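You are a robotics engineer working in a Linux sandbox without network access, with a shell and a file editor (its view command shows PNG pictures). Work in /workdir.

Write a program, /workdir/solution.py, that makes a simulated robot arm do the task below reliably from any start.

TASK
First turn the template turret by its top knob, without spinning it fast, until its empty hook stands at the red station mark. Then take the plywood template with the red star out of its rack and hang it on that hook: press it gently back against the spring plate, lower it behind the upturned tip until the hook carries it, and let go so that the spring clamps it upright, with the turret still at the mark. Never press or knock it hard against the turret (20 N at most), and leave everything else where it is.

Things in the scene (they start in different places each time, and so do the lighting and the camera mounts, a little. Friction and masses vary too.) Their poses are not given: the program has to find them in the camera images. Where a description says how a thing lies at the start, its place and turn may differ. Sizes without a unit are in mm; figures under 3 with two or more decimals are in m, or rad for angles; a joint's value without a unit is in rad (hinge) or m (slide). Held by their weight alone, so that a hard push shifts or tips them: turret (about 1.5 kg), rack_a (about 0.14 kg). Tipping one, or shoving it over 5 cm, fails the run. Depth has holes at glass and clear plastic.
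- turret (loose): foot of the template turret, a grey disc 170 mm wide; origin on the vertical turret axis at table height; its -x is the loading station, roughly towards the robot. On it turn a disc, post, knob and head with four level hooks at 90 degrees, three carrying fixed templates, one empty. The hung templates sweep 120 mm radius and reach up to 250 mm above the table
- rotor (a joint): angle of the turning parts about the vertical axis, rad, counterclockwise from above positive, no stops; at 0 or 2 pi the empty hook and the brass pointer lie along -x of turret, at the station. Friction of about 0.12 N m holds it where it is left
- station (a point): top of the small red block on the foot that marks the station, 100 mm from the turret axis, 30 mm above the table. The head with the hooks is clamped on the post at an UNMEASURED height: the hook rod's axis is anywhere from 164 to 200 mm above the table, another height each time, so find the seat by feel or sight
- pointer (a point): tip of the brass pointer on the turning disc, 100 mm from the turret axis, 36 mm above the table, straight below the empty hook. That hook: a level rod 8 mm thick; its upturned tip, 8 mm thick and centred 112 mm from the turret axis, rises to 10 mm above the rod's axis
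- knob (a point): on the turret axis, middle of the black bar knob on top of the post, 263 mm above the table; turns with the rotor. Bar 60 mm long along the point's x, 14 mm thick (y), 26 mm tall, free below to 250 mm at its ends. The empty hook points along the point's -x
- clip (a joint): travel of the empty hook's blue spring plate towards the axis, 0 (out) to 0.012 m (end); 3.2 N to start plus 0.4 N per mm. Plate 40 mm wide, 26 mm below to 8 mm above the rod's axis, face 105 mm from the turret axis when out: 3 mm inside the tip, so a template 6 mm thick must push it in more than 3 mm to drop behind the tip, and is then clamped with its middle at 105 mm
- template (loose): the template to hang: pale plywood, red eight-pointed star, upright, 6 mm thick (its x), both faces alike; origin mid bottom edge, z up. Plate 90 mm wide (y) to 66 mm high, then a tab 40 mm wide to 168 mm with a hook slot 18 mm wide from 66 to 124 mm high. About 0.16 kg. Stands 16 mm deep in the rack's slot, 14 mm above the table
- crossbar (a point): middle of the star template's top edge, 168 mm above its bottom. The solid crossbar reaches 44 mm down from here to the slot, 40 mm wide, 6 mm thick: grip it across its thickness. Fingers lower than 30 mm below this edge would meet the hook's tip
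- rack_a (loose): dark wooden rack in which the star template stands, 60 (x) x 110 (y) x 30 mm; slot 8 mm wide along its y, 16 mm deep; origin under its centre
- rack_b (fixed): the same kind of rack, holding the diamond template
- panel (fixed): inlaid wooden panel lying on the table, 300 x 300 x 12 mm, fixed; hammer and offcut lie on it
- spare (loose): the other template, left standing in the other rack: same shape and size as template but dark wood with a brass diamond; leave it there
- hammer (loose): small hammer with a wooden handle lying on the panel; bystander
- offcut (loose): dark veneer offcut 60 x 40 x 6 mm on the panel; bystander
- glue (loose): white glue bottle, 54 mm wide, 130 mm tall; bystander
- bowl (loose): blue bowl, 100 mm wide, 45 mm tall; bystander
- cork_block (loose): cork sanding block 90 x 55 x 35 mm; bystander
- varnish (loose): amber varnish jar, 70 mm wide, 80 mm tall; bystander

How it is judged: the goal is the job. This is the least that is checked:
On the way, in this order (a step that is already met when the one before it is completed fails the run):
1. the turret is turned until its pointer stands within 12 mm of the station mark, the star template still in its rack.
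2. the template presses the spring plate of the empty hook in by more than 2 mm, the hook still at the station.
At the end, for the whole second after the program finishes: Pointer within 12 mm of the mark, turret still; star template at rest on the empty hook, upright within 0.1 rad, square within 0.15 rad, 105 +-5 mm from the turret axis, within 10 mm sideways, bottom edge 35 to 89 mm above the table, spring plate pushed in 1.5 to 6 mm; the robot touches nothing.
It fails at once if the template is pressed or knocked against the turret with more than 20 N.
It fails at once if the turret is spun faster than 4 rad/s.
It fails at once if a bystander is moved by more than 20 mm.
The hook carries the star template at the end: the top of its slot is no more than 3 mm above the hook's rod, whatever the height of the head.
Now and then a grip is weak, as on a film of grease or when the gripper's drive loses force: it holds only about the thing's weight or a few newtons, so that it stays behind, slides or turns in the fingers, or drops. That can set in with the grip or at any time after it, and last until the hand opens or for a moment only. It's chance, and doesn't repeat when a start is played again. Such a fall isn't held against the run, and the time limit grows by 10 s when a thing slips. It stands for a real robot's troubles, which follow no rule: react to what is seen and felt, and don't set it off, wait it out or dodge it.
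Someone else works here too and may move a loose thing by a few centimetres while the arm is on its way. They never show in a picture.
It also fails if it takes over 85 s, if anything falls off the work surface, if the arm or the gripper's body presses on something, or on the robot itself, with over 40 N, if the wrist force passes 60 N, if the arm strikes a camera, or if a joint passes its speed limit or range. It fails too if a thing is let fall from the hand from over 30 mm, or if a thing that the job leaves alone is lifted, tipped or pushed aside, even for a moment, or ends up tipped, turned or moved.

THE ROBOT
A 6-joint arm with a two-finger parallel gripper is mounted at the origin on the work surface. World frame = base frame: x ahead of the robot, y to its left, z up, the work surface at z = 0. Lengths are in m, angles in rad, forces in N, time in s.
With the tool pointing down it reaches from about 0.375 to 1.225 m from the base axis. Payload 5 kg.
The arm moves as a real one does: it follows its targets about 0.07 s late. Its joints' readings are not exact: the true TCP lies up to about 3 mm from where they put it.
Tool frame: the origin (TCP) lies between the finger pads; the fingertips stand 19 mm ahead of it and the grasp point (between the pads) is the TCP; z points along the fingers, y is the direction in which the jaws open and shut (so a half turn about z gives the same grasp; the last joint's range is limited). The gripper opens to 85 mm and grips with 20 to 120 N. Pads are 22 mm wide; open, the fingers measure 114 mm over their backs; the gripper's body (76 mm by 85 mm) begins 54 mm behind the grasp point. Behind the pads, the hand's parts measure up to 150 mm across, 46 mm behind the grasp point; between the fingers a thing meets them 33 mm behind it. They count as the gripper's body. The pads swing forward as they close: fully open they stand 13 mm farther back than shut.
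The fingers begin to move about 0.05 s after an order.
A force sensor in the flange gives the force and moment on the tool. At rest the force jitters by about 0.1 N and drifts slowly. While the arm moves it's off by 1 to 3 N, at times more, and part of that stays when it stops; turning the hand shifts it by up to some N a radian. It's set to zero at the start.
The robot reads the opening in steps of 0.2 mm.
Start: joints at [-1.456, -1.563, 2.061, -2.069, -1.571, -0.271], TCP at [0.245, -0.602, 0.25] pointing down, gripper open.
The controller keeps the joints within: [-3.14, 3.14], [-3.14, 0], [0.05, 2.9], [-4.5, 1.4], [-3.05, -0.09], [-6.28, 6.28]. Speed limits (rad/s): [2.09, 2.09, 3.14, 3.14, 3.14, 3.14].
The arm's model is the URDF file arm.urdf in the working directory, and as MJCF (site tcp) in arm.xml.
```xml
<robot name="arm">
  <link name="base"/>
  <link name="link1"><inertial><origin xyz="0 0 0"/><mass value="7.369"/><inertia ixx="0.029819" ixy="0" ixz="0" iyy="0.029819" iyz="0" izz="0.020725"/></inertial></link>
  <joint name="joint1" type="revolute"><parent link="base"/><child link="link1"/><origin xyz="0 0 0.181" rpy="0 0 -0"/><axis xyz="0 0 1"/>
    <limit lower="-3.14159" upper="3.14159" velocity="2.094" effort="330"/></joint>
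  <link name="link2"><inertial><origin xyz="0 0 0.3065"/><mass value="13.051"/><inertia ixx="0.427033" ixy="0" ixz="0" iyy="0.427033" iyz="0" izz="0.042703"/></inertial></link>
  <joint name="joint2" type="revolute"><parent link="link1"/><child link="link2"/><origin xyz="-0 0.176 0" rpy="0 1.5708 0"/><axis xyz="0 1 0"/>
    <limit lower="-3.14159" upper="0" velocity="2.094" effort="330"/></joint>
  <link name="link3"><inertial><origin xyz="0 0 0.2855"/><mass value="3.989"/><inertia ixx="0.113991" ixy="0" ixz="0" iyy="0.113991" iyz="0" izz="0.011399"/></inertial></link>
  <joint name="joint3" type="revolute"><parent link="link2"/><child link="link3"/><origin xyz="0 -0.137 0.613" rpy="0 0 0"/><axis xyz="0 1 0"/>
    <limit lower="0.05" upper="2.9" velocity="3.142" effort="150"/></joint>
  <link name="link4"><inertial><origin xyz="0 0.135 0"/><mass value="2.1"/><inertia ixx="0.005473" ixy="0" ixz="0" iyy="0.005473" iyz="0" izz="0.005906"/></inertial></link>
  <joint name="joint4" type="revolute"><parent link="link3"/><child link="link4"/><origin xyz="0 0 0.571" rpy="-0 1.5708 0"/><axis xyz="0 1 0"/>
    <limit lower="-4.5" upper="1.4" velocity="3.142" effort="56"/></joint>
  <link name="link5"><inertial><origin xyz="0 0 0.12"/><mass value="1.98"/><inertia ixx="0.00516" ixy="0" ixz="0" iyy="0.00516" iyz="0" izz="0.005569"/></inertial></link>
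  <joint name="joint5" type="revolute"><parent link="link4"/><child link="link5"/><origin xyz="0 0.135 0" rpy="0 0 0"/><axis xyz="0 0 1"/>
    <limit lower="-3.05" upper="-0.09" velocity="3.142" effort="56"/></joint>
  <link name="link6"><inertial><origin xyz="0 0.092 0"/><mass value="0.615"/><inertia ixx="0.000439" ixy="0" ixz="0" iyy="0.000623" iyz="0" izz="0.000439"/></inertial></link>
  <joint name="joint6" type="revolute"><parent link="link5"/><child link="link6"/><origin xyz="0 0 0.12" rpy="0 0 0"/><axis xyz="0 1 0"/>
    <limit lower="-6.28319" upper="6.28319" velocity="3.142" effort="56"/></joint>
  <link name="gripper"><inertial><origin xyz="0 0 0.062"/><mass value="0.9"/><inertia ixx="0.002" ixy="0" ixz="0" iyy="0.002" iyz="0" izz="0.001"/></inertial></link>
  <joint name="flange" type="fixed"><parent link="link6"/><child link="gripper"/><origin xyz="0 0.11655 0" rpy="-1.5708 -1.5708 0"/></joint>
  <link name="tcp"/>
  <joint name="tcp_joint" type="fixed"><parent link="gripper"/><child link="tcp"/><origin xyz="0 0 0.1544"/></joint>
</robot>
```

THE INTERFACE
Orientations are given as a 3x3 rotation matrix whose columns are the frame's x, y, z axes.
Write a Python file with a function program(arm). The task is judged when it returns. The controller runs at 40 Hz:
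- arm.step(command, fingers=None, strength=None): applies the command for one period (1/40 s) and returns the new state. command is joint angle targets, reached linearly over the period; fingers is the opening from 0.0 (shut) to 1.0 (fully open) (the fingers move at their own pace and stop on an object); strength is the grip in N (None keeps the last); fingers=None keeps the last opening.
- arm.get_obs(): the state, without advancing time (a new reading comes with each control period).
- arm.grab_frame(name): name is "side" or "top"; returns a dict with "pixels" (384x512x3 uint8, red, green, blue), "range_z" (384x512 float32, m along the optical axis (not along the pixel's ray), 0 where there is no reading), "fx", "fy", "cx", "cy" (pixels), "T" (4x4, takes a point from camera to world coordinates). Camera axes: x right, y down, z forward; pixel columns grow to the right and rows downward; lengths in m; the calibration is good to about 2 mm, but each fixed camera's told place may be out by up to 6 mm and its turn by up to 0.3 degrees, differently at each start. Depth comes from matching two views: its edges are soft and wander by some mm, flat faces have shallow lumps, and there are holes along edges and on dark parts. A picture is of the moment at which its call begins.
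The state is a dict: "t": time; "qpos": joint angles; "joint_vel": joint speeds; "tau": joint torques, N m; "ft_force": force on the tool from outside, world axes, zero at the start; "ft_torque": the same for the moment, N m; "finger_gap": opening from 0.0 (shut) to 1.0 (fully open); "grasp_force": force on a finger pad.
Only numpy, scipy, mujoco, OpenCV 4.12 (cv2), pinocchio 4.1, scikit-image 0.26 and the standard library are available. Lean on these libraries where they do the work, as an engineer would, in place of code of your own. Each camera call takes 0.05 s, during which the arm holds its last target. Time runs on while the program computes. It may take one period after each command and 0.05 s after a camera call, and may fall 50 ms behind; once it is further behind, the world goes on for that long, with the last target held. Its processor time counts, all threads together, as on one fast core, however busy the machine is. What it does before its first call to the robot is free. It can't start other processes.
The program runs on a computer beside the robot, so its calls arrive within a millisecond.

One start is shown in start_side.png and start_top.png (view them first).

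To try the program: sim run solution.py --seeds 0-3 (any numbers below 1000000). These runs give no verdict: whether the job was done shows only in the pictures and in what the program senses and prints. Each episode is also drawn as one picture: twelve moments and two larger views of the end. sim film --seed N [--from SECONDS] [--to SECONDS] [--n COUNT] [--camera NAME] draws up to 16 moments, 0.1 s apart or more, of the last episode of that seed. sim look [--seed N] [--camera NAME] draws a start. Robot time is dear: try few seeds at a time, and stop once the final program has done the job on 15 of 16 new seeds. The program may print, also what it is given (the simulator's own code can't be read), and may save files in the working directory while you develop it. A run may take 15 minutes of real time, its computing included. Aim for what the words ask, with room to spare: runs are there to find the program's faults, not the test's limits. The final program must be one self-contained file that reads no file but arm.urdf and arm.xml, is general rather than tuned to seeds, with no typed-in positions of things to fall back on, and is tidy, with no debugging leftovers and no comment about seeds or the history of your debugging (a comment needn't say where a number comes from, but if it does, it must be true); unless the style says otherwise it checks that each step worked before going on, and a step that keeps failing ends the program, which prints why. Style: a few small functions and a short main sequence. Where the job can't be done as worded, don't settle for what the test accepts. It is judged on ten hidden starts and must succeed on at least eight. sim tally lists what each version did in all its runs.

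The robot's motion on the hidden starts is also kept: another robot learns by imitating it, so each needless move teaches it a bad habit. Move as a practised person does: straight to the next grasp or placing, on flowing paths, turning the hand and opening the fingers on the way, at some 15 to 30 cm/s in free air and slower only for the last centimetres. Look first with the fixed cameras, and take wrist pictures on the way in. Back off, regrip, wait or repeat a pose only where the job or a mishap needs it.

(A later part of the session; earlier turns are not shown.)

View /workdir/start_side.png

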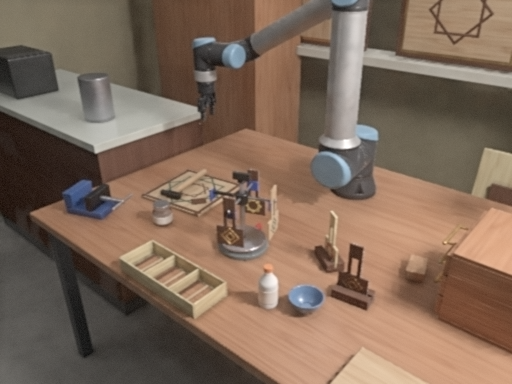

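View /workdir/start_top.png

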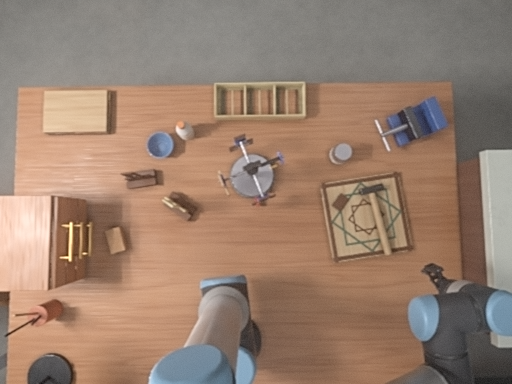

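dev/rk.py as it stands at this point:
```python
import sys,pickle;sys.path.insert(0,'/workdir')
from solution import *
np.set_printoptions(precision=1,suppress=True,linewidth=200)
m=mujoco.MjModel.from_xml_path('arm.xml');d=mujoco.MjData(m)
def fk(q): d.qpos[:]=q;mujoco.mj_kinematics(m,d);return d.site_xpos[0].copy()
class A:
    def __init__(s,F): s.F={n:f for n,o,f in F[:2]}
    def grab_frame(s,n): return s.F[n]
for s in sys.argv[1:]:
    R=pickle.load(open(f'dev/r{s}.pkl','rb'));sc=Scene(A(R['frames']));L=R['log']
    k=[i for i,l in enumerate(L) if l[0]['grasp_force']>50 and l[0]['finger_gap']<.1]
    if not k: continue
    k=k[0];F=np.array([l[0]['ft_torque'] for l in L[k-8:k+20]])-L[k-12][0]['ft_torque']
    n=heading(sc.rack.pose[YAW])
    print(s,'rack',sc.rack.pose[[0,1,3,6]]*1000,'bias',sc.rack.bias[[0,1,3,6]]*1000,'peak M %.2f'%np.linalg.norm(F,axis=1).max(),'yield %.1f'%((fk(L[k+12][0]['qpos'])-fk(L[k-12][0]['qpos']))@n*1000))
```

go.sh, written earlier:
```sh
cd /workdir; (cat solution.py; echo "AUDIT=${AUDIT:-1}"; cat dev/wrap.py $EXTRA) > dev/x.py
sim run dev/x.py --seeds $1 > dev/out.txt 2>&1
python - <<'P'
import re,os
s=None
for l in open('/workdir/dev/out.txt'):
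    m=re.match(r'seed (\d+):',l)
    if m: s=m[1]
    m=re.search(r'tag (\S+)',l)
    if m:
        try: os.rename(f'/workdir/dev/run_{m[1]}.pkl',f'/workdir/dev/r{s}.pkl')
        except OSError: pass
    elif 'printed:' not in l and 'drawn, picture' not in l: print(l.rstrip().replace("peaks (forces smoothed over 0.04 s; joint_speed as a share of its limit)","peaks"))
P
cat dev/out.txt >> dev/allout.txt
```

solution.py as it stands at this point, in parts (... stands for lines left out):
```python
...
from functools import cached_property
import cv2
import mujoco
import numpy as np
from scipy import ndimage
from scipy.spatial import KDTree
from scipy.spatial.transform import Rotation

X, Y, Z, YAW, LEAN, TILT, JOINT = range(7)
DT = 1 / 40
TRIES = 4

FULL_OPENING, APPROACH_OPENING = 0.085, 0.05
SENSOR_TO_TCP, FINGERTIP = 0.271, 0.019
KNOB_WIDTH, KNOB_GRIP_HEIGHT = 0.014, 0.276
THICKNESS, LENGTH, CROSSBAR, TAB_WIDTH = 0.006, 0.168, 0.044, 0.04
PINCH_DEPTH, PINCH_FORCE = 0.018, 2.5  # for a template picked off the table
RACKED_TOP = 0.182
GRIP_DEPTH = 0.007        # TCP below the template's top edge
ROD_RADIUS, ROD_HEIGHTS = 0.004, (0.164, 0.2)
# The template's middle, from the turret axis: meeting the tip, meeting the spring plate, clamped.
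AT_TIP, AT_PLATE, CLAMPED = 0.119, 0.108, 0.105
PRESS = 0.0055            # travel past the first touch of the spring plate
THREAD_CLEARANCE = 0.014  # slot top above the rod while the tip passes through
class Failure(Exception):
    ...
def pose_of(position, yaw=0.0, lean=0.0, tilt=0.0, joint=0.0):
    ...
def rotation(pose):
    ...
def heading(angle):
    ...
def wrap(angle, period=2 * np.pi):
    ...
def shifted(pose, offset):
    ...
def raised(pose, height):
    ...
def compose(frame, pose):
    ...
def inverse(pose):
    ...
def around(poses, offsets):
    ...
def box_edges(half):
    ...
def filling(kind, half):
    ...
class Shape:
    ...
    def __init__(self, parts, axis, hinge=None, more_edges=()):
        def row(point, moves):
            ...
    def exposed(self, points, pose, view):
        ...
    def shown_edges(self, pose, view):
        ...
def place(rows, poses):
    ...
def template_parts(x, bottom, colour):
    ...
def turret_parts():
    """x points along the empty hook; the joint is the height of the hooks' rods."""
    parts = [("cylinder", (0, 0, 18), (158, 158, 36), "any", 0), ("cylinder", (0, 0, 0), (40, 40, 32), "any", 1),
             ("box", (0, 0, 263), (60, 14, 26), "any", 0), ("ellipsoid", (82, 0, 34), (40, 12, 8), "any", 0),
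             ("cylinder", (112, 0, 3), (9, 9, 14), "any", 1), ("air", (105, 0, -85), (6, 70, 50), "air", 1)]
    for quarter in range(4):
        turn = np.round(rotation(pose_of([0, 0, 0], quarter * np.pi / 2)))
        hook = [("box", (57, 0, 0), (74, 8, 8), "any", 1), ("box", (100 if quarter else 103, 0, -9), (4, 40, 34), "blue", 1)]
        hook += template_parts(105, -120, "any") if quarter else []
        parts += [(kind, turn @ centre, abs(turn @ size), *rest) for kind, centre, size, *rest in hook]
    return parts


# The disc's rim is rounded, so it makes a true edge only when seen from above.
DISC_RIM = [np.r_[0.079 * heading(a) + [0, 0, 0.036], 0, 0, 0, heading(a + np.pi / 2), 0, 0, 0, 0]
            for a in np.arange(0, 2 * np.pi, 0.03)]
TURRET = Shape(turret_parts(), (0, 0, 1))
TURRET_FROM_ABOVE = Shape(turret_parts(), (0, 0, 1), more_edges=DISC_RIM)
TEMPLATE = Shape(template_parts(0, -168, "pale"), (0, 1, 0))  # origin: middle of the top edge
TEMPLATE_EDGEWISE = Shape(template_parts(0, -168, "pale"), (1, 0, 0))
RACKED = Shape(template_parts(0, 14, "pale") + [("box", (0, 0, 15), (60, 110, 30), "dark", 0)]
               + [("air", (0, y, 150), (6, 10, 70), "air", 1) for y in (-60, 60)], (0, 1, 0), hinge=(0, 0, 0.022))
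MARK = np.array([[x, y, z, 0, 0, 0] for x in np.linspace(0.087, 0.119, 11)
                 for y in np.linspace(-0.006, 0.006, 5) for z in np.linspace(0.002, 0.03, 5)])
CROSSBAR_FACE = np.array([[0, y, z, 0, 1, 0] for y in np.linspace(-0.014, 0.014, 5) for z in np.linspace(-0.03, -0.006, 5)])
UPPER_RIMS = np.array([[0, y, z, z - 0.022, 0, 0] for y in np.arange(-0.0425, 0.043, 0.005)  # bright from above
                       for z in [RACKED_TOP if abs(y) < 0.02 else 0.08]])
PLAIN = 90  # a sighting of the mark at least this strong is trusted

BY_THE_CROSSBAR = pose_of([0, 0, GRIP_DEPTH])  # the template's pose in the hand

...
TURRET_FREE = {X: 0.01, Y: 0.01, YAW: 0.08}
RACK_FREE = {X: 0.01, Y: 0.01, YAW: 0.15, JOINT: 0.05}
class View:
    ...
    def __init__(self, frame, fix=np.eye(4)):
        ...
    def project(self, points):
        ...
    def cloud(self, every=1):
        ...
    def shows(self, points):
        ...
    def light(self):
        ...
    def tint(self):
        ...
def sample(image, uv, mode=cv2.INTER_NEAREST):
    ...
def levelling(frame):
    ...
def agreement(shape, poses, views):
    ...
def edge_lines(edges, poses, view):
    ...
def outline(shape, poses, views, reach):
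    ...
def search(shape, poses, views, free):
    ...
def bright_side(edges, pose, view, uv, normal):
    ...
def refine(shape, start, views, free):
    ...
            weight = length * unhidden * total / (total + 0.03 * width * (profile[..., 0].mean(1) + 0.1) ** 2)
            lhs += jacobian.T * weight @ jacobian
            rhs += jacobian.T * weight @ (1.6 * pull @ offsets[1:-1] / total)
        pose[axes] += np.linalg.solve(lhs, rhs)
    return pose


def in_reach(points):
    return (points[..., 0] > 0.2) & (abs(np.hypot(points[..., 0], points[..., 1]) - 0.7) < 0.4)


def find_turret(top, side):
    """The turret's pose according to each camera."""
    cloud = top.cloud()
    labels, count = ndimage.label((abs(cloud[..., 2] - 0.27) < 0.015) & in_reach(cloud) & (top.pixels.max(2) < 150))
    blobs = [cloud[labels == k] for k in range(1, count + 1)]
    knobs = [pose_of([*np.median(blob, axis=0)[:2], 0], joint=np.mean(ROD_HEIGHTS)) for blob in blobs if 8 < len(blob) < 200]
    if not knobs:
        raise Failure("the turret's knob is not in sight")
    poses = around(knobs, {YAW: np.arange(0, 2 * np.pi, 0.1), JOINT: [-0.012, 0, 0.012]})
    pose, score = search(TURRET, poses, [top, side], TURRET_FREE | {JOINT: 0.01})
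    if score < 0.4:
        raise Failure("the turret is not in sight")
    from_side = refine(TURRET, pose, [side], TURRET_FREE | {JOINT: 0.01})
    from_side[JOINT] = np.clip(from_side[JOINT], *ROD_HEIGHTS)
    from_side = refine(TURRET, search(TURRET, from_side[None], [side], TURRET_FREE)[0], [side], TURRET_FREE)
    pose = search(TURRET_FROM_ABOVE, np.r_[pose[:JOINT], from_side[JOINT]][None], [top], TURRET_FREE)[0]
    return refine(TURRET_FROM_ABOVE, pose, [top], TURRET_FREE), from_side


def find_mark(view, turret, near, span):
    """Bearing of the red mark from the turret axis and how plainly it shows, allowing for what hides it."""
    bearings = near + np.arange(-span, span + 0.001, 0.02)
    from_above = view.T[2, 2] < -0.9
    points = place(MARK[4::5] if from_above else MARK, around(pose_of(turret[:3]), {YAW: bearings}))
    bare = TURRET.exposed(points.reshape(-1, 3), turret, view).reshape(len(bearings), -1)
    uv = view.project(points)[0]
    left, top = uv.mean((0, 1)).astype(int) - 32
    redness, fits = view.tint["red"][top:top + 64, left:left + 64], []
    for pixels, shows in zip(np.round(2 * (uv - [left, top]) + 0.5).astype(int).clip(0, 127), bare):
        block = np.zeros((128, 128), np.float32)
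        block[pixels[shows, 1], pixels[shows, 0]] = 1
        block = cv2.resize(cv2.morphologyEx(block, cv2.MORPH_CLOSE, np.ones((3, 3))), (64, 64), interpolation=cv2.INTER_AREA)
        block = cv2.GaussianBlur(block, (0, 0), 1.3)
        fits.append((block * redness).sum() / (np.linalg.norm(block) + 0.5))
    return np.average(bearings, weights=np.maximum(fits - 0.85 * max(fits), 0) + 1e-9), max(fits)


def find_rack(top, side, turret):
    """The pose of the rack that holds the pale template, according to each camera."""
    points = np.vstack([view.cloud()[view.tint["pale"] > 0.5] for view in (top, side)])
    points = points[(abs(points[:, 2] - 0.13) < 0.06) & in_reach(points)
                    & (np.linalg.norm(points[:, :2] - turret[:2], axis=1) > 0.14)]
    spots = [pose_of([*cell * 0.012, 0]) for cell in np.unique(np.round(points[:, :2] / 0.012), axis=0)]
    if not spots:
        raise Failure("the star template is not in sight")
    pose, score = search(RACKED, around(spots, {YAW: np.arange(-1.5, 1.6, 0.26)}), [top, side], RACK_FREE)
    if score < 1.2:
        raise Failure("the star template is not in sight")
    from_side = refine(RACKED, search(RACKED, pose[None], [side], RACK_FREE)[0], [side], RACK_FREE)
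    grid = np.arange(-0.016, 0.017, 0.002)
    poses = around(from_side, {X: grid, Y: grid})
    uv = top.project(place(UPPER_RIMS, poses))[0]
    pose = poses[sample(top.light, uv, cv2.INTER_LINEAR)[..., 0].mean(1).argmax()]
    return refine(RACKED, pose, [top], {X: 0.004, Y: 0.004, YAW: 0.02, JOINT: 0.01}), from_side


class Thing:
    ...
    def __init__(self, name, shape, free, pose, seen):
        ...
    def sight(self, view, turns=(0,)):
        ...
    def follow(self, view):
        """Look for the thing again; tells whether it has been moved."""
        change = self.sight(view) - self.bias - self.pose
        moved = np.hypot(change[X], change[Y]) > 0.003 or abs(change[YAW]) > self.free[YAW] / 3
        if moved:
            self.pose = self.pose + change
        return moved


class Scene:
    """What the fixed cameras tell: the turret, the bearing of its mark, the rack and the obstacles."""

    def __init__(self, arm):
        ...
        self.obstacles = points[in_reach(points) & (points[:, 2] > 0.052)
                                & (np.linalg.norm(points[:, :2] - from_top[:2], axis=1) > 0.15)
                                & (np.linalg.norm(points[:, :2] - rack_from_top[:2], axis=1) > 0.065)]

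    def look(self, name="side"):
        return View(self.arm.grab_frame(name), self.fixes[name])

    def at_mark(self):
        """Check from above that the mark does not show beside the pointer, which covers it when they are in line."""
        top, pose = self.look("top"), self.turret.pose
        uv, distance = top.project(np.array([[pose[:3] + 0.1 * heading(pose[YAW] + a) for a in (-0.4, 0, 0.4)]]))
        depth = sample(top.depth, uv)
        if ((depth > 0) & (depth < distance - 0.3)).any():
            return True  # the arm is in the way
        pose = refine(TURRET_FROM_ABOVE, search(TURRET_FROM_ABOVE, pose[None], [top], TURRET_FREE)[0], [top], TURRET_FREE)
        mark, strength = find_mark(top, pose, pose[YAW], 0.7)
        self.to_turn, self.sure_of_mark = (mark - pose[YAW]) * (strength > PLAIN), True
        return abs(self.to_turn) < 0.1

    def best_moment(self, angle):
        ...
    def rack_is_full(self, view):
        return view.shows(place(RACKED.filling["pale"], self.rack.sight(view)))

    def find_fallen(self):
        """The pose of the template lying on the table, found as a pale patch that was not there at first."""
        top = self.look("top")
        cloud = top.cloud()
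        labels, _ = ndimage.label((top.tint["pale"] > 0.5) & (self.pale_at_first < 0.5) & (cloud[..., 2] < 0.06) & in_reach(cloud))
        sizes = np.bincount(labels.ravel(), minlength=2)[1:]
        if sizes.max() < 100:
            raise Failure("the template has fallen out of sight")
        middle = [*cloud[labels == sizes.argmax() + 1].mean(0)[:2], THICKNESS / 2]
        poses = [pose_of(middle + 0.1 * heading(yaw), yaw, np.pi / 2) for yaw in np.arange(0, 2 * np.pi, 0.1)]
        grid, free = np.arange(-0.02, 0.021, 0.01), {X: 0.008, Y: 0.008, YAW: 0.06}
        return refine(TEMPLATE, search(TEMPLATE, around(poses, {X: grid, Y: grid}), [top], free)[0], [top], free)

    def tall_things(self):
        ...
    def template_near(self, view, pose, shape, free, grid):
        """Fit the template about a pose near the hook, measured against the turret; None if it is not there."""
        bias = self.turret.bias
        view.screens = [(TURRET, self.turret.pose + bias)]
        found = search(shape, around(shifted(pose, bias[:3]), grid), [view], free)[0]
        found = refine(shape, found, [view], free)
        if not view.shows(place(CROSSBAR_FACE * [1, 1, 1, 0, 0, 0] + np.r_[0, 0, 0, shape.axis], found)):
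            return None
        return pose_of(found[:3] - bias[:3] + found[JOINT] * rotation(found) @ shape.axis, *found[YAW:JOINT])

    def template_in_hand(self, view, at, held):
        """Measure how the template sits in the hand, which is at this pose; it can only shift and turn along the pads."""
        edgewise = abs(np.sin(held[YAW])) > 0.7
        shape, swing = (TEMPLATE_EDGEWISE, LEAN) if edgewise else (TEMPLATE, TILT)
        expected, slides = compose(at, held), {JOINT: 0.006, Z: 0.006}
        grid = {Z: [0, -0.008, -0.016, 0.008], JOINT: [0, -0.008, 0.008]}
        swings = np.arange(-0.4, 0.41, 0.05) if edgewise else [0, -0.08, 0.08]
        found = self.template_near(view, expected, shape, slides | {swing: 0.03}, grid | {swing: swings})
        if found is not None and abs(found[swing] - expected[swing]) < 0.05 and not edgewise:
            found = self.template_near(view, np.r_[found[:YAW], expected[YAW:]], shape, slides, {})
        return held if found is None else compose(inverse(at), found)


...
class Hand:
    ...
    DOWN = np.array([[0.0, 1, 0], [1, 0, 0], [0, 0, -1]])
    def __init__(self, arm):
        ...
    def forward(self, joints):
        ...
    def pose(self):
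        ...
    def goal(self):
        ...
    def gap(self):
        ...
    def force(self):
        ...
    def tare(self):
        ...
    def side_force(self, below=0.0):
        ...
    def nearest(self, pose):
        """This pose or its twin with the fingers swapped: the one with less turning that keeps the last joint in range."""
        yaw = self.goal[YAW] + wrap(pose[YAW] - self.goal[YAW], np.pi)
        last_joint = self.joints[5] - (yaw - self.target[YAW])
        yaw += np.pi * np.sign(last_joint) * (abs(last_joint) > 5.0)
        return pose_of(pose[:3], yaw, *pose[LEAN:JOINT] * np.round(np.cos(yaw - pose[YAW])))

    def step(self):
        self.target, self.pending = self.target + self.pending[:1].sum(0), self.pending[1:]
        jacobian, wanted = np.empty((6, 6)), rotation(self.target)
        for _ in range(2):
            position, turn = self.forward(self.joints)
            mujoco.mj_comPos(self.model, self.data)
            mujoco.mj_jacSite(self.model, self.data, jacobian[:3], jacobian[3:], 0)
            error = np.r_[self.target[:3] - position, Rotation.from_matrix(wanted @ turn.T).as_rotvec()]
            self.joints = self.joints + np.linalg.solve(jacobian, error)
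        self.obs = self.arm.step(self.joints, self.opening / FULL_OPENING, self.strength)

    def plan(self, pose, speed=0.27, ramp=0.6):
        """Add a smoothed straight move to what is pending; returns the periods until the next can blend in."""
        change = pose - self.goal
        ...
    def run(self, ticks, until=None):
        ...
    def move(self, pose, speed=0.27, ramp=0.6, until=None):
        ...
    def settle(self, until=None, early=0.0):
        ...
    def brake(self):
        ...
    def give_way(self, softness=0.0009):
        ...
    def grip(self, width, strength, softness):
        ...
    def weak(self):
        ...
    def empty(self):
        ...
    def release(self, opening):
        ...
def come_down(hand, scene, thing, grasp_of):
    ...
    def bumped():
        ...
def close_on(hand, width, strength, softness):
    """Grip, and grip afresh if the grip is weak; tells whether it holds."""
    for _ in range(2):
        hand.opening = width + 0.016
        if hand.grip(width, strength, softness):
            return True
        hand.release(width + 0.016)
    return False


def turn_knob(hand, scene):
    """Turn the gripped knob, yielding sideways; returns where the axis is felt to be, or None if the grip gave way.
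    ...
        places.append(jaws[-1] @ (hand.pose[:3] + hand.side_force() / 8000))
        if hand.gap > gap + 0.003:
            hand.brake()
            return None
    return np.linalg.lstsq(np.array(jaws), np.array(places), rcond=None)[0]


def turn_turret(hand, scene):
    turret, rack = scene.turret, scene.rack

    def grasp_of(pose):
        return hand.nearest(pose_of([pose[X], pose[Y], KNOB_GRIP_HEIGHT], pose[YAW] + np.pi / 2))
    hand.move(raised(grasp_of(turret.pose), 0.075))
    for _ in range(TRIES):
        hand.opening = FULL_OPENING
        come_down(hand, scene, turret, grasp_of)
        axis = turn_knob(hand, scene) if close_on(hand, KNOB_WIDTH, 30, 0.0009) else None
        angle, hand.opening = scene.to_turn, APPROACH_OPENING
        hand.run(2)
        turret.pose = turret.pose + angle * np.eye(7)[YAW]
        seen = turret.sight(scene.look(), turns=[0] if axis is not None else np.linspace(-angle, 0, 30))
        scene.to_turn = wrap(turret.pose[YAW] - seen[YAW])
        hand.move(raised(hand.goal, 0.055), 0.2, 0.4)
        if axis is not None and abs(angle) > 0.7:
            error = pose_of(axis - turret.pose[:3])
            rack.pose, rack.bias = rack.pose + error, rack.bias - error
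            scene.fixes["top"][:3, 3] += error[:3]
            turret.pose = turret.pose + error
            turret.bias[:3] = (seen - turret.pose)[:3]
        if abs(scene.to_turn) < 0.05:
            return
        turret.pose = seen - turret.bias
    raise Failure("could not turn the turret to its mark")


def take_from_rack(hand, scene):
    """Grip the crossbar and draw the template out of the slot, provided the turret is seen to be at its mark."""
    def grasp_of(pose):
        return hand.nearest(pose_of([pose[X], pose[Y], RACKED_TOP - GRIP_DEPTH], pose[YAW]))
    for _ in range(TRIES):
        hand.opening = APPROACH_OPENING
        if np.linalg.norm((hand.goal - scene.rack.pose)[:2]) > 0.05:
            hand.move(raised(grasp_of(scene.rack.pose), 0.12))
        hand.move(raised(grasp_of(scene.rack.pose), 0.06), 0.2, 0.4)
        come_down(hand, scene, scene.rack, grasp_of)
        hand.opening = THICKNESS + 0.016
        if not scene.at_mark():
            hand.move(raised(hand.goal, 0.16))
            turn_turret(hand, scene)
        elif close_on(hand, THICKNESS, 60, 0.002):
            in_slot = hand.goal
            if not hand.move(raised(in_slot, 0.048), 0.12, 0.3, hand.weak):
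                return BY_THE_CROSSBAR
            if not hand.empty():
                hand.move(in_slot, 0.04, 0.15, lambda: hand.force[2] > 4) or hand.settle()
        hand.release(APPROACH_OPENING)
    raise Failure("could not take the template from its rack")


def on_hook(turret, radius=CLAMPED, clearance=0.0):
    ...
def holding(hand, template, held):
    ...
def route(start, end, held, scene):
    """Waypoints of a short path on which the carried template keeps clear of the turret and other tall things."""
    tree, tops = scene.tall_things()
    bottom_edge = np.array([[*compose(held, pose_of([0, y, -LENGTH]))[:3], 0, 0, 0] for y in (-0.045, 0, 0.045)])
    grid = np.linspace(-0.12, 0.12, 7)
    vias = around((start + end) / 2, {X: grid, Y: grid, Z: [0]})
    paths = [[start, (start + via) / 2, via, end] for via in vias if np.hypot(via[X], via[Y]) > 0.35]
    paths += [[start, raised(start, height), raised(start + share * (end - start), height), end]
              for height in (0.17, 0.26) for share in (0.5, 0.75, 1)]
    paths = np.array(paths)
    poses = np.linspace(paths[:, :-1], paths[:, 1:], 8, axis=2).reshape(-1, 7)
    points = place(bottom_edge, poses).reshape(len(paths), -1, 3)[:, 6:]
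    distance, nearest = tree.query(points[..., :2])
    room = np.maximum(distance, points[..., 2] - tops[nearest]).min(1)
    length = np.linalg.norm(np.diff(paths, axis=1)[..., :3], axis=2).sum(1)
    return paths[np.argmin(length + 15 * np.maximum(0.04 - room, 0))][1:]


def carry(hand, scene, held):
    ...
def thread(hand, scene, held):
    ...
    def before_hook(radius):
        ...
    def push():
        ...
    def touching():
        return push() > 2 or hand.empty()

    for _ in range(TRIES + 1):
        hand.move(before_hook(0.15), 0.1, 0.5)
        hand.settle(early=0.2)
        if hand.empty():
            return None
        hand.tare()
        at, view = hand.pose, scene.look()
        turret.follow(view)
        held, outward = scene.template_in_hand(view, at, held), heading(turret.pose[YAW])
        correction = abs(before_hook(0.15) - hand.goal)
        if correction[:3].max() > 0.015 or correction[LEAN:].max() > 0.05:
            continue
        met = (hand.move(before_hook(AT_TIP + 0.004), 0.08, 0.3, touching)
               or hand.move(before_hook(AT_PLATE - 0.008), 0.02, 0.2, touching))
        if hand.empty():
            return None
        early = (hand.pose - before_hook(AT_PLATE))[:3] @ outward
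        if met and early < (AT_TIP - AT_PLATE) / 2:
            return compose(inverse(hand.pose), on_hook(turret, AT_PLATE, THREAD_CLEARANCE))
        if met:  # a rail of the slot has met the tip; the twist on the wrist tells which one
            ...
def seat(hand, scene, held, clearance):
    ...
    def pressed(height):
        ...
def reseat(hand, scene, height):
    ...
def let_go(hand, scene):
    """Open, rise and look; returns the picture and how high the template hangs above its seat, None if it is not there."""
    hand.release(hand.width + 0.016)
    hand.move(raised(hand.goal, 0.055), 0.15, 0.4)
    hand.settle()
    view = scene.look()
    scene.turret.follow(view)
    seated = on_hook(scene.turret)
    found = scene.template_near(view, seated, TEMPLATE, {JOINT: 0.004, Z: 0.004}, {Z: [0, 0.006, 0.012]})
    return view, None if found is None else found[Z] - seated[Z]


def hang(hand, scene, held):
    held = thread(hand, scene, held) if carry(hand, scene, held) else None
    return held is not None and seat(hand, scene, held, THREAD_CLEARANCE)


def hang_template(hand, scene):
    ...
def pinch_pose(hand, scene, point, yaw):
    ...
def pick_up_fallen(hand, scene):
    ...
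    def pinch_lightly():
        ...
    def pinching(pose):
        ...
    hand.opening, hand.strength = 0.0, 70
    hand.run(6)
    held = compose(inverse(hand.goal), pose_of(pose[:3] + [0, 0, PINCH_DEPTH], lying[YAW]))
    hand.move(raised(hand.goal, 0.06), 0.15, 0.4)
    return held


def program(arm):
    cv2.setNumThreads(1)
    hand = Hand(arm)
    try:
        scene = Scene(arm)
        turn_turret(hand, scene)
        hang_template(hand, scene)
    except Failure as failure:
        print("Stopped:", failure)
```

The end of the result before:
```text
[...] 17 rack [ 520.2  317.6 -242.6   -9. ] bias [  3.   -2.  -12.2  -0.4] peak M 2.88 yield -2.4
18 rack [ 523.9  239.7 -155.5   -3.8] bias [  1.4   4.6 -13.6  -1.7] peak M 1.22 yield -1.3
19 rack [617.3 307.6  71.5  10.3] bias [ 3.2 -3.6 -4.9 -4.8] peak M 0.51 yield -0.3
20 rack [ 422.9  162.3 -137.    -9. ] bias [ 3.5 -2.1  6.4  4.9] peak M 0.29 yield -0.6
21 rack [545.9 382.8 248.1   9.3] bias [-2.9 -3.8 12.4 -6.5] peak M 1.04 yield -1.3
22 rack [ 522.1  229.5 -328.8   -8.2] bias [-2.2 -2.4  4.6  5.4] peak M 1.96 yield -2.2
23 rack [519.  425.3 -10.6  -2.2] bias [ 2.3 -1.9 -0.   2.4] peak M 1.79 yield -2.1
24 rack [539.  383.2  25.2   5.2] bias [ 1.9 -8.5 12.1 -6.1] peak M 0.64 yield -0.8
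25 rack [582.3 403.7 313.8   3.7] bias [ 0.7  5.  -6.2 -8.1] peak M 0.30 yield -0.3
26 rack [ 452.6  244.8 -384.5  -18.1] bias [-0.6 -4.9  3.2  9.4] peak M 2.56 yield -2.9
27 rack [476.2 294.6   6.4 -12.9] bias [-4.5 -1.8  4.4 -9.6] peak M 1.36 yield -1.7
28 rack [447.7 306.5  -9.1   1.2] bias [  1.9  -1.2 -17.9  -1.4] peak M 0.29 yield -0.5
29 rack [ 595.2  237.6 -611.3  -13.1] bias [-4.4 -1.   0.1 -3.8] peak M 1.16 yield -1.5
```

```bash
cd /workdir && sed -n 267,295p dev/allout.txt | cut -c1-220; sed -n 640,670p dev/allout.txt | cut -c1-220; grep -n "force drops\|grip False\|slip" dev/allout.txt | cut -c1-200
```

```text
seed 6: ran (25.35 s, 0.15 s of it while the program computed)
  peaks (forces smoothed over 0.04 s; joint_speed as a share of its limit): {'wrist_N': 8.21, 'joint_speed': 0.48}
  printed:
    tag 1799222794.1570
     0.00 mark 3.078 (near 2.938) 173
    turret [ 681.7 -139.4 1946.9  186.3] bias [-1.5 -1.3 -6.6  0. ] turn 1.12 rack [ 510.6  415.5 -417.2  -19.2] bias [ 1.5  6.5  7.4 25.5]
     4.62 grip True gap 13.1 F 31
     6.05 axis-est [ 3.  -2.9] hand-axis [-3.6  0.3]
     6.10 sight turret [ 2.2  1.1 -2.9  0. ]
     9.82 mark 3.086 (near 3.066) 106
     9.82 at_mark True 2.0 mm
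    11.57 grip True gap 5.8 F 9
    11.97 route [array([552.3, 337.1, 229.4]), array([591.6, 261.4, 234.1]), array([ 510.1, -130. ,  243.3])]
    presence 0.0 0.0 0.13146175
    13.15 template_near None
    13.15 sight template's rack [  1.2   0.1 -20.1   4.7]
    14.40 sight template's rack [  0.7  -0.3 -20.4   0.9]
    14.40 mark 3.085 (near 3.065) 104
    14.40 at_mark True 2.0 mm
    15.18 grip True gap 4.7 F 59
    15.60 route [array([552.7, 337. , 229.5]), array([591.9, 261.3, 234.1]), array([ 510.1, -130. ,  243.3])]
    presence 1.0 0.24 -0.0083573535
    18.35 template_near [5.1 2.6 7.4]
    19.68 thread True radius 107.5
    20.80 seat True dz 3.1 [-6.2  0.8  5.6]
    presence 1.0 0.4 0.51581347
    21.70 template_near [  1.4   2.  -32.8]
    21.70 END
    audit top-robot [-3.   2.1 -1.5]
seed 22: ran (25.17 s, 0.24 s of it while the program computed)
  peaks (forces smoothed over 0.04 s; joint_speed as a share of its limit): {'wrist_N': 9.63, 'joint_speed': 0.46}
  printed:
    tag 1799223270.1026
     0.00 mark 3.367 (near 2.904) 159
    turret [ 554.  -135.3 2006.4  182.2] bias [ 2.3 -1.8  1.   0. ] turn 1.36 rack [ 522.1  229.5 -328.8   -8.2] bias [-2.2 -2.4  4.6  5.4]
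     4.79 grip True gap 13.1 F 31
     6.39 axis-est [4.8 6. ] hand-axis [3.1 0.8]
     6.44 sight turret [ 1.9 -0.1  0.4  0. ]
     9.47 mark 3.341 (near 3.360) 48
     9.47 at_mark True -0.0 mm
    10.47 grip False gap 5.6 F 22
    11.19 grip True gap 4.7 F 59
    forced drop at 11.73
    11.59 route [array([470.6,  94.9, 226.5]), array([416.5, -46.3, 230.1]), array([ 388.3, -168.7,  237.2])]
    13.17 template_near None
    13.17 sight template's rack [  0.5  -2.8 -13.3   5.7]
    14.17 sight template's rack [  0.5  -2.7 -16.6  -1.9]
    14.82 sight template's rack [  0.6  -2.8 -23.2  -6.9]
    14.82 mark 3.342 (near 3.362) 48
    14.82 at_mark True -0.0 mm
    15.84 grip True gap 4.7 F 59
    16.27 route [array([470.9,  94.8, 226.6]), array([416.7, -46.3, 230.1]), array([ 388.3, -168.7,  237.2])]
    18.47 template_near [-0.  -7.7  5.4  0.   2.8]
    18.47 template_near [ 0.   0.4 -0.4  0.  -0. ]
    19.82 thread True radius 107.5
    20.77 seat True dz 4.3 [-7.1 -0.2  6.1]
    21.67 template_near [-0.  -0.8  1.5  0.   0. ]
    21.67 END
    audit top-robot [-4.6 -4.8 -5.7]
    force drops [(10.4, 28.6, 5.4), (10.5, 21.7, 5.6)]
490:    force drops [(27.8, 29.7, 5.4), (27.8, 19.0, 5.6), (27.8, 17.0, 5.6), (29.1, 16.1, 5.8)]
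651:    10.47 grip False gap 5.6 F 22
670:    force drops [(10.4, 28.6, 5.4), (10.5, 21.7, 5.6)]
781:    force drops [(11.9, 0.0, 8.0)]
838:    force drops [(28.6, 82.4, 35.7), (28.6, 34.1, 37.6), (28.7, 13.7, 38.9), (28.7, 99.9, 35.0)]
902:    24.33 grip False gap 21.3 F 10
906:    40.56 grip False gap 0.0 F 6
910:    56.86 grip False gap 19.1 F 14
914:    72.78 grip False gap 0.0 F 6
919:    force drops [(40.4, 8.5, 7.1), (40.5, 6.0, 3.4), (72.6, 11.7, 10.1), (72.7, 8.4, 6.4), (72.7, 5.2, 2.6)]
944:    force drops [(12.7, 0.0, 8.0)]
```

```bash
cd /workdir && cp solution.py dev/before_tidy.py && python - <<'E'
s=open('solution.py').read()
def rep(a,b):
    global s
    assert s.count(a)==1,a
    s=s.replace(a,b)
i=s.index('def hang(hand');j=s.index('def program(arm)')
s=s[:i]+'''def pinch_fallen(hand, scene, lying):
    """Feel for the table and grip the edges of the lying template's crossbar; tells whether it holds."""
    spot = lying[:3] - PINCH_DEPTH * heading(lying[YAW])
    way = np.linspace(spot, lying[:3] - LENGTH * heading(lying[YAW]), 5)[:, :2]
    if np.linalg.norm(way, axis=1).min() < NEAREST_REACH or (scene.tall_things()[0].query(way)[0][:3] < 0.075).any():
        raise Failure("the template has fallen where the hand has no room")
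    pinch = hand.nearest(pose_of([spot[X], spot[Y], FINGERTIP], lying[YAW] + np.pi / 2))
    hand.opening = TAB_WIDTH + 0.016
    hand.move(raised(pinch, 0.32))
    hand.move(raised(pinch, 0.006), 0.2)
    hand.settle(early=0.1)
    hand.tare()
    hand.move(raised(hand.goal, -0.02), 0.006, 0.2, lambda: hand.force[2] > 3)
    hand.move(raised(hand.pose, 0.003), 0.02, 0.1)
    return close_on(hand, TAB_WIDTH, 20, 0.002)


def pick_up_fallen(hand, scene):
    """Pinch the lying template so lightly that it swings upright as the hand rises.

    Returns how it sits in the hand, or None if it could not be gripped."""
    def pinch_lightly():
        hand.opening += 2e-5 * np.clip(hand.obs["grasp_force"] - PINCH_FORCE, -3, 3)

    for spot in (hand.goal, hand.start):  # out of the top camera's way
        hand.move(pose_of([spot[X], spot[Y], 0.34], hand.goal[YAW]))
    hand.settle()
    lying = scene.find_fallen()
    if not pinch_fallen(hand, scene, lying):
        return None
    pinch, hand.opening = hand.goal, hand.gap + 0.0005
    hand.run(16, pinch_lightly)
    for angle in np.linspace(0, np.pi / 2, 9)[1:]:
        arc = (np.cos(angle) - 1) * heading(lying[YAW]) + [0, 0, 1.04 * np.sin(angle)]
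        hand.move(shifted(pinch, (LENGTH - PINCH_DEPTH) * arc), 0.1, 0.4, pinch_lightly)
    hand.settle(pinch_lightly)
    hand.opening, hand.strength = 0.0, 70
    hand.run(6)
    top_edge = hand.goal[:3] + [0, 0, PINCH_DEPTH + THICKNESS / 2 - FINGERTIP]
    held = compose(inverse(hand.goal), pose_of(top_edge, lying[YAW]))
    hand.move(raised(hand.goal, 0.06), 0.15, 0.4)
    return held


def hang(hand, scene, held):
    """Carry, thread and seat the held template; tells whether the rod was felt to carry it."""
    if held is None or not carry(hand, scene, held):
        return False
    held = thread(hand, scene, held)
    return held is not None and seat(hand, scene, held, THREAD_CLEARANCE)


def hang_template(hand, scene):
    """Hang the template from wherever it is, until it is seen to rest on the hook."""
    in_rack, height = True, None
    for _ in range(TRIES):
        if height is None:
            felt_seat = hang(hand, scene, take_from_rack(hand, scene) if in_rack else pick_up_fallen(hand, scene))
        else:
            felt_seat = reseat(hand, scene, height)
        view, height = let_go(hand, scene)
        if height is not None and height < (0.005 if felt_seat else 0.0025):
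            return
        in_rack = scene.rack_is_full(view)
    raise Failure("the template does not come to hang on the hook")


'''+s[j:]
rep('''        return view.shows(place(RACKED.filling["pale"], self.rack.sight(view)))''','''        return view.shows(place(RACKED.filling["pale"], self.rack.pose + self.rack.bias))''')
rep('"the template has fallen out of sight"','"the template is not seen on the hook, in its rack or lying on the table"')
rep('''            if not hand.empty():
                hand.move(in_slot, 0.04, 0.15, lambda: hand.force[2] > 4) or hand.settle()
''','''            if not hand.empty() and not hand.move(in_slot, 0.04, 0.15, lambda: hand.force[2] > 4):
                hand.settle()
''')
rep('np.hypot(via[X], via[Y]) > 0.35]','np.hypot(via[X], via[Y]) > NEAREST_REACH]')
rep('SENSOR_TO_TCP, FINGERTIP = 0.271, 0.019\n','SENSOR_TO_TCP, FINGERTIP = 0.271, 0.019\nNEAREST_REACH = 0.35      # from the base axis, with the tool pointing down\n')
rep('''{X: grid, Y: grid, Z: [0]})''','''{X: grid, Y: grid})''')
rep('''    """Grip the crossbar and draw the template out of the slot, provided the turret is seen to be at its mark."""
''','''    """Check the turret against its mark, grip the crossbar and draw the template out of the slot.

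    Returns how it sits in the hand. If the grip weakens on the way up, the template is put back and gripped afresh."""
''')
rep('''def turn_turret(hand, scene):
''','''def turn_turret(hand, scene):
    """Turn the empty hook to the mark, and correct the cameras by where the axis is felt to be."""
''')
rep('''def at_mark(self):
        """Check from above that the mark does not show beside the pointer, which covers it when they are in line."""''','''def at_mark(self):
        """False if the mark shows beside the pointer from above; in line, the pointer covers it."""''')
open('solution.py','w').write(s)
E
python -m pyflakes solution.py 2>/dev/null; awk 'length>120{print FILENAME": "FNR": "length}' solution.py
cat > dev/faults.py <<'E'

# forced faults to exercise the recovery paths
_tk=turn_knob;_step0=Rec.step
def turn_knob(hand,scene):
    if 'ks' not in _G: _G['ks']=hand.obs['t']+.7;print('forced knob slip')
    return _tk(hand,scene)
def _s0(s,q,f=None,st=None):
    if 0<_G['hand'].obs['t']-_G.get('ks',99)<.3: f=24/85
    return _step0(s,q,f,st)
Rec.step=_s0
_tih=Scene.template_in_hand
def _t2(s,v,at,held):
    r=_tih(s,v,at,held);sg=1 if int(_G['t0'][0]*100)%2 else -1
    print('forced lateral',sg);return r+pose_of([0,sg*.0075,0])
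Scene.template_in_hand=_t2
_lg=let_go
def let_go(hand,scene):
    v,h=_lg(hand,scene)
    if 'rs' not in _G and h is not None: _G['rs']=1;print('forced reseat');return v,.0051
    return v,h
E
EXTRA=dev/faults.py bash dev/go.sh 30-31
```

```text
solution.py: 167: 125
solution.py: 184: 124
solution.py: 348: 125
solution.py: 374: 125
solution.py: 460: 122
solution.py: 480: 131
solution.py: 505: 122
solution.py: 566: 123
solution.py: 874: 123
seed 30: ran (31.74 s, 0.22 s of it while the program computed)
  peaks: {'wrist_N': 9.08, 'joint_speed': 0.48}
     0.00 mark 3.221 (near 2.874) 173
    turret [ 578.5 -156.9 1198.7  192.8] bias [ 4.2 -1.2  3.   0. ] turn 2.02 rack [564.9 236.1  47.2   8.8] bias [10.9  4.3 -3.5 -5.2]
     4.77 grip True gap 13.1 F 30
    forced knob slip
     5.84 axis-est None hand-axis None
     5.89 sight turret [    0.8    -0.2 -1419.7     0. ]
     6.67 sight turret [ 0.4  0.3 24.6  0. ]
     7.49 sight turret [ 0.4  0.1 24.8  0. ]
     8.52 grip True gap 13.3 F 29
    10.14 axis-est [-1.2  2.5] hand-axis [2.3 0.2]
    10.19 sight turret [ 0.7 -0.2 28.7  0. ]
    13.54 mark 3.151 (near 3.218) 94
    13.54 at_mark True -6.7 mm
    14.42 grip True gap 4.7 F 59
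    14.82 route [array([503.6,  96.9, 229.1]), array([443.6, -44.8, 235.4]), array([ 403.5, -168.3,  247.8])]
    17.04 sight turret [ 0.7  1.9 23.8  0. ]
    17.04 template_near [ 0.   2.6 -2.7  0.  -7.1]
    17.04 template_near [ 0.  -0.6 -0.1  0.   0. ]
    forced lateral 1
    18.59 sight turret [ 1.1  1.9 26.2  0. ]
    18.59 template_near [ 0.  -7.7 -1.1  0.  -1.4]
    18.59 template_near [-0.  -0.2  0.1  0.   0. ]
    forced lateral 1
    19.89 thread True radius 108.0
    21.67 seat True dz -1.5 [-6.7  1.3  6.6]
    22.57 sight turret [ 1.   1.3 27.8  0. ]
    22.57 template_near [ 0.  -1.4 -0.7  0.   0. ]
    forced reseat
    25.22 grip False gap 5.6 F 17
    26.87 grip True gap 4.7 F 59
    27.44 seat True dz 1.5 [-5.9 -1.5  0. ]
    28.34 template_near [ 0.  -1.4 -0.6  0.   0. ]
    28.34 END
    audit top-robot [ -1.9  -1.2 -21.7]
    force drops [(24.5, 26.5, 5.4), (24.5, 19.4, 5.6)]
seed 31: ran (28.26 s, 0.18 s of it while the program computed)
  peaks: {'wrist_N': 12.38, 'joint_speed': 0.48}; upsets: ['turret was moved 18 mm at 21.0 s']
     0.00 mark 3.158 (near 2.931) 249
    turret [ 629.9 -135.4  684.5  164. ] bias [-2.1 -1.7 10.1  0. ] turn 2.48 rack [ 549.   370.8 -148.6   -5.2] bias [ 0.3 -0.1  9.6 12.8]
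     5.06 grip True gap 13.1 F 31
    forced knob slip
     6.13 axis-est None hand-axis None
     6.18 sight turret [    3.3     4.4 -1874.7     0. ]
     9.03 grip True gap 13.1 F 31
    10.96 axis-est [-5.1 -1.6] hand-axis [-3.1 -0.1]
    11.01 sight turret [ -1.   -3.7 -14.5   0. ]
    14.76 mark 3.107 (near 3.172) 121
    14.76 at_mark True -6.4 mm
    15.63 grip True gap 4.7 F 59
    16.06 route [array([521. , 243. , 221.9]), array([498.3, 116.8, 221. ]), array([ 453.1, -135.5,  219. ])]
    18.53 template_near [ 0.   4.  -2.2  0.   4.8]
    18.53 template_near [ 0.   0.2 -0.7  0.   0. ]
    forced lateral -1
    20.03 template_near [ 0.   6.3 -0.4  0.  14.5]
    20.03 template_near [ 0.   0.8 -0.   0.   0. ]
    forced lateral -1
    21.46 thread True radius 106.0
    21.61 seat False dz 13.8 [-12.1   0.5   8.9]
    22.51 sight turret [ 12.8 -12.8  32.4   0. ]
    22.51 template_near None
    Stopped: the template has fallen where the hand has no room
    25.46 END
    audit top-robot [-3.2 -5.3 25.8]
2 run
```

```bash
cd /workdir && python - <<'E'
s=open('solution.py').read()
def rep(a,b):
    global s
    assert s.count(a)==1,a
    s=s.replace(a,b)
rep('''            self.pose = self.pose + change
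        return moved
''','''            self.pose = self.pose + change
        return moved

    def shoved(self, view):
        """Like follow, but true only of a shift too large to come from the robot's own touch."""
        before = self.pose
        return self.follow(view) and np.linalg.norm((self.pose - before)[:2]) > 0.006
''')
rep('''        if met and early < (AT_TIP - AT_PLATE) / 2:
            return compose(inverse(hand.pose), on_hook(turret, AT_PLATE, THREAD_CLEARANCE))
        if met:  # a rail''','''        if turret.shoved(scene.look()):
            hand.move(shifted(hand.goal, 0.025 * outward), 0.1, 0.3)
        elif met and early < (AT_TIP - AT_PLATE) / 2:
            return compose(inverse(hand.pose), on_hook(turret, AT_PLATE, THREAD_CLEARANCE))
        elif met:  # a rail''')
rep('''    held = thread(hand, scene, held)
    return held is not None and seat(hand, scene, held, THREAD_CLEARANCE)
''','''    for _ in range(2):
        held_at_plate, threaded = thread(hand, scene, held), hand.goal
        if held_at_plate is None:
            return False
        felt_seat = seat(hand, scene, held_at_plate, THREAD_CLEARANCE)
        lowered = threaded[Z] - hand.goal[Z] > 0.005
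        if felt_seat or (lowered and not scene.turret.shoved(scene.look())):
            return felt_seat
        hand.move(threaded, 0.04, 0.2)
    raise Failure("could not lower the template behind the hook's tip")
''')
# long lines
rep('''        hook = [("box", (57, 0, 0), (74, 8, 8), "any", 1), ("box", (100 if quarter else 103, 0, -9), (4, 40, 34), "blue", 1)]
''','''        hook = [("box", (57, 0, 0), (74, 8, 8), "any", 1),
                ("box", (100 if quarter else 103, 0, -9), (4, 40, 34), "blue", 1)]
''')
rep('''CROSSBAR_FACE = np.array([[0, y, z, 0, 1, 0] for y in np.linspace(-0.014, 0.014, 5) for z in np.linspace(-0.03, -0.006, 5)])''',
'''CROSSBAR_FACE = np.array([[0, y, z] for y in np.linspace(-0.014, 0.014, 5) for z in np.linspace(-0.03, -0.006, 5)])''')
rep('''        if not view.shows(place(CROSSBAR_FACE * [1, 1, 1, 0, 0, 0] + np.r_[0, 0, 0, shape.axis], found)):
            return None
        return pose_of(found[:3] - bias[:3] + found[JOINT] * rotation(found) @ shape.axis, *found[YAW:JOINT])
''','''        top_edge = found[:3] + found[JOINT] * rotation(found) @ shape.axis
        if not view.shows(top_edge + CROSSBAR_FACE @ rotation(found).T):
            return None
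        return pose_of(top_edge - bias[:3], *found[YAW:JOINT])
''')
rep('''    knobs = [pose_of([*np.median(blob, axis=0)[:2], 0], joint=np.mean(ROD_HEIGHTS)) for blob in blobs if 8 < len(blob) < 200]''',
'''    knobs = [pose_of([*np.median(blob, axis=0)[:2], 0], joint=np.mean(ROD_HEIGHTS))
             for blob in blobs if 8 < len(blob) < 200]''')
rep('''        block = cv2.resize(cv2.morphologyEx(block, cv2.MORPH_CLOSE, np.ones((3, 3))), (64, 64), interpolation=cv2.INTER_AREA)
        block = cv2.GaussianBlur(block, (0, 0), 1.3)
''','''        block = cv2.morphologyEx(block, cv2.MORPH_CLOSE, np.ones((3, 3)))
        block = cv2.GaussianBlur(cv2.resize(block, (64, 64), interpolation=cv2.INTER_AREA), (0, 0), 1.3)
''')
rep('''        pose = refine(TURRET_FROM_ABOVE, search(TURRET_FROM_ABOVE, pose[None], [top], TURRET_FREE)[0], [top], TURRET_FREE)
''','''        pose = fit(TURRET_FROM_ABOVE, pose, top, TURRET_FREE)
''')
rep('''def in_reach(points):''','''def fit(shape, poses, view, free):
    """Search from one or more poses, then refine, in one picture."""
    return refine(shape, search(shape, np.atleast_2d(poses), [view], free)[0], [view], free)


def in_reach(points):''')
rep('''    from_side = refine(TURRET, search(TURRET, from_side[None], [side], TURRET_FREE)[0], [side], TURRET_FREE)
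    pose = search(TURRET_FROM_ABOVE, np.r_[pose[:JOINT], from_side[JOINT]][None], [top], TURRET_FREE)[0]
    return refine(TURRET_FROM_ABOVE, pose, [top], TURRET_FREE), from_side
''','''    pose[JOINT] = from_side[JOINT]
    return fit(TURRET_FROM_ABOVE, pose, top, TURRET_FREE), fit(TURRET, from_side, side, TURRET_FREE)
''')
rep('''    pose[JOINT] = from_side[JOINT]
''','')
rep('''    from_side[JOINT] = np.clip(''','''    pose[JOINT] = from_side[JOINT] = np.clip(''')
rep('''refine(RACKED, search(RACKED, pose[None], [side], RACK_FREE)[0], [side], RACK_FREE)''','fit(RACKED, pose, side, RACK_FREE)')
rep('''refine(TEMPLATE, search(TEMPLATE, around(poses, {X: grid, Y: grid}), [top], free)[0], [top], free)''','fit(TEMPLATE, around(poses, {X: grid, Y: grid}), top, free)')
rep('''        found = search(shape, around(shifted(pose, bias[:3]), grid), [view], free)[0]
        found = refine(shape, found, [view], free)
''','''        found = fit(shape, around(shifted(pose, bias[:3]), grid), view, free)
''')
rep('''        labels, _ = ndimage.label((top.tint["pale"] > 0.5) & (self.pale_at_first < 0.5) & (cloud[..., 2] < 0.06) & in_reach(cloud))
''','''        newly_pale = (top.tint["pale"] > 0.5) & (self.pale_at_first < 0.5)
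        labels, _ = ndimage.label(newly_pale & (cloud[..., 2] < 0.06) & in_reach(cloud))
''')
rep('"""Measure how the template sits in the hand, which is at this pose; it can only shift and turn along the pads."""','"""Measure how the template sits in the hand at this pose; it can only shift and turn along the pads."""')
rep('"""This pose or its twin with the fingers swapped: the one with less turning that keeps the last joint in range."""','"""This pose or its twin with the fingers swapped: the nearer one that keeps the last joint in range."""')
rep('"""Open, rise and look; returns the picture and how high the template hangs above its seat, None if it is not there."""','"""Open, rise and look; returns the picture and the template\'s height above its seat, None if it is not there."""')
open('solution.py','w').write(s)
E
awk 'length>120{print FILENAME": "FNR": "length}' solution.py; python dev/rk.py 17 26; bash dev/go.sh 31; EXTRA=dev/drop.py bash dev/go.sh 28
```

```text
17 rack [ 520.2  317.6 -242.6   -9. ] bias [  3.   -2.  -12.2  -0.4] peak M 2.88 yield -2.4
26 rack [ 452.6  244.8 -384.5  -18.1] bias [-0.6 -4.9  3.2  9.4] peak M 2.56 yield -2.9
seed 31: ran (24.79 s, 0.19 s of it while the program computed)
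  peaks: {'wrist_N': 9.58, 'joint_speed': 0.47}; upsets: ['turret was moved 18 mm at 16.1 s']
     0.00 mark 3.158 (near 2.931) 249
    turret [ 629.9 -135.4  684.5  164. ] bias [-2.1 -1.7 10.1  0. ] turn 2.48 rack [ 549.   370.8 -148.6   -5.2] bias [ 0.3 -0.1  9.6 12.8]
     5.07 grip True gap 13.1 F 31
     7.42 axis-est [-1.8  2.5] hand-axis [-0.  0.]
     7.47 sight turret [  2.3   0.1 -12.9   0. ]
    11.22 mark 3.123 (near 3.186) 129
    11.22 at_mark True -6.3 mm
    12.32 grip True gap 4.7 F 59
    12.74 route [array([522. , 245.8, 222. ]), array([499.1, 118. , 221. ]), array([ 453.2, -137.5,  219. ])]
    15.29 template_near [ 0.   0.9 -2.4  0.  -6.4]
    15.29 template_near [-0.  -0.5  0.2  0.   0. ]
    16.12 sight turret [ 0.8 18.4 -8.7  0. ]
    16.97 template_near [-0.   0.5  0.1  0.  -4.5]
    16.97 template_near [ 0.  -0.5 -1.4  0.   0. ]
    18.29 thread True radius 107.9
    20.19 seat True dz -2.1 [-6.6  0.4  7.9]
    21.09 template_near [-0.  -0.8 -0.5  0.   0. ]
    21.09 END
    audit top-robot [-0.7 -0.9 23.4]
1 run
seed 28: ran (39.07 s, 0.14 s of it while the program computed)
  peaks: {'wrist_N': 16.59, 'joint_speed': 0.65}
     0.00 mark 2.941 (near 3.023) 167
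    turret [ 667.9  -79.  4127.7  181.8] bias [5.9 3.3 6.  0. ] turn -1.18 rack [447.7 306.5  -9.1   1.2] bias [  1.9  -1.2 -17.9  -1.4]
     5.29 grip True gap 13.1 F 31
     6.77 axis-est [ 1.7 -4.1] hand-axis [ 2.2 -0.4]
    10.32 mark 2.912 (near 2.950) 105
    10.32 at_mark True -3.8 mm
    11.19 grip True gap 4.7 F 59
    forced drop at 12.48
    11.59 route [array([461.5, 214.4, 226.4]), array([473.7, 126.5, 229.9]), array([498. , -49.3, 236.8])]
    13.92 template_near None
    25.04 grip True gap 39.1 F 20
    28.94 route [array([471.9, 100.8, 235.1]), array([480.6,  50.8, 237.3]), array([498. , -49.3, 241.8])]
    30.39 template_near [ 9.2  0.  -3.5 53.   0. ]
    30.87 template_near [ 0.1  0.  -0.4 -7.1  0. ]
    32.32 thread True radius 96.2
    34.37 seat True dz -3.0 [-5.   1.5  7. ]
    35.27 template_near [ 0.  -3.3 -0.8  0.   0. ]
    35.27 END
    audit top-robot [ 0.7 -0.9  4.9]
1 run
```

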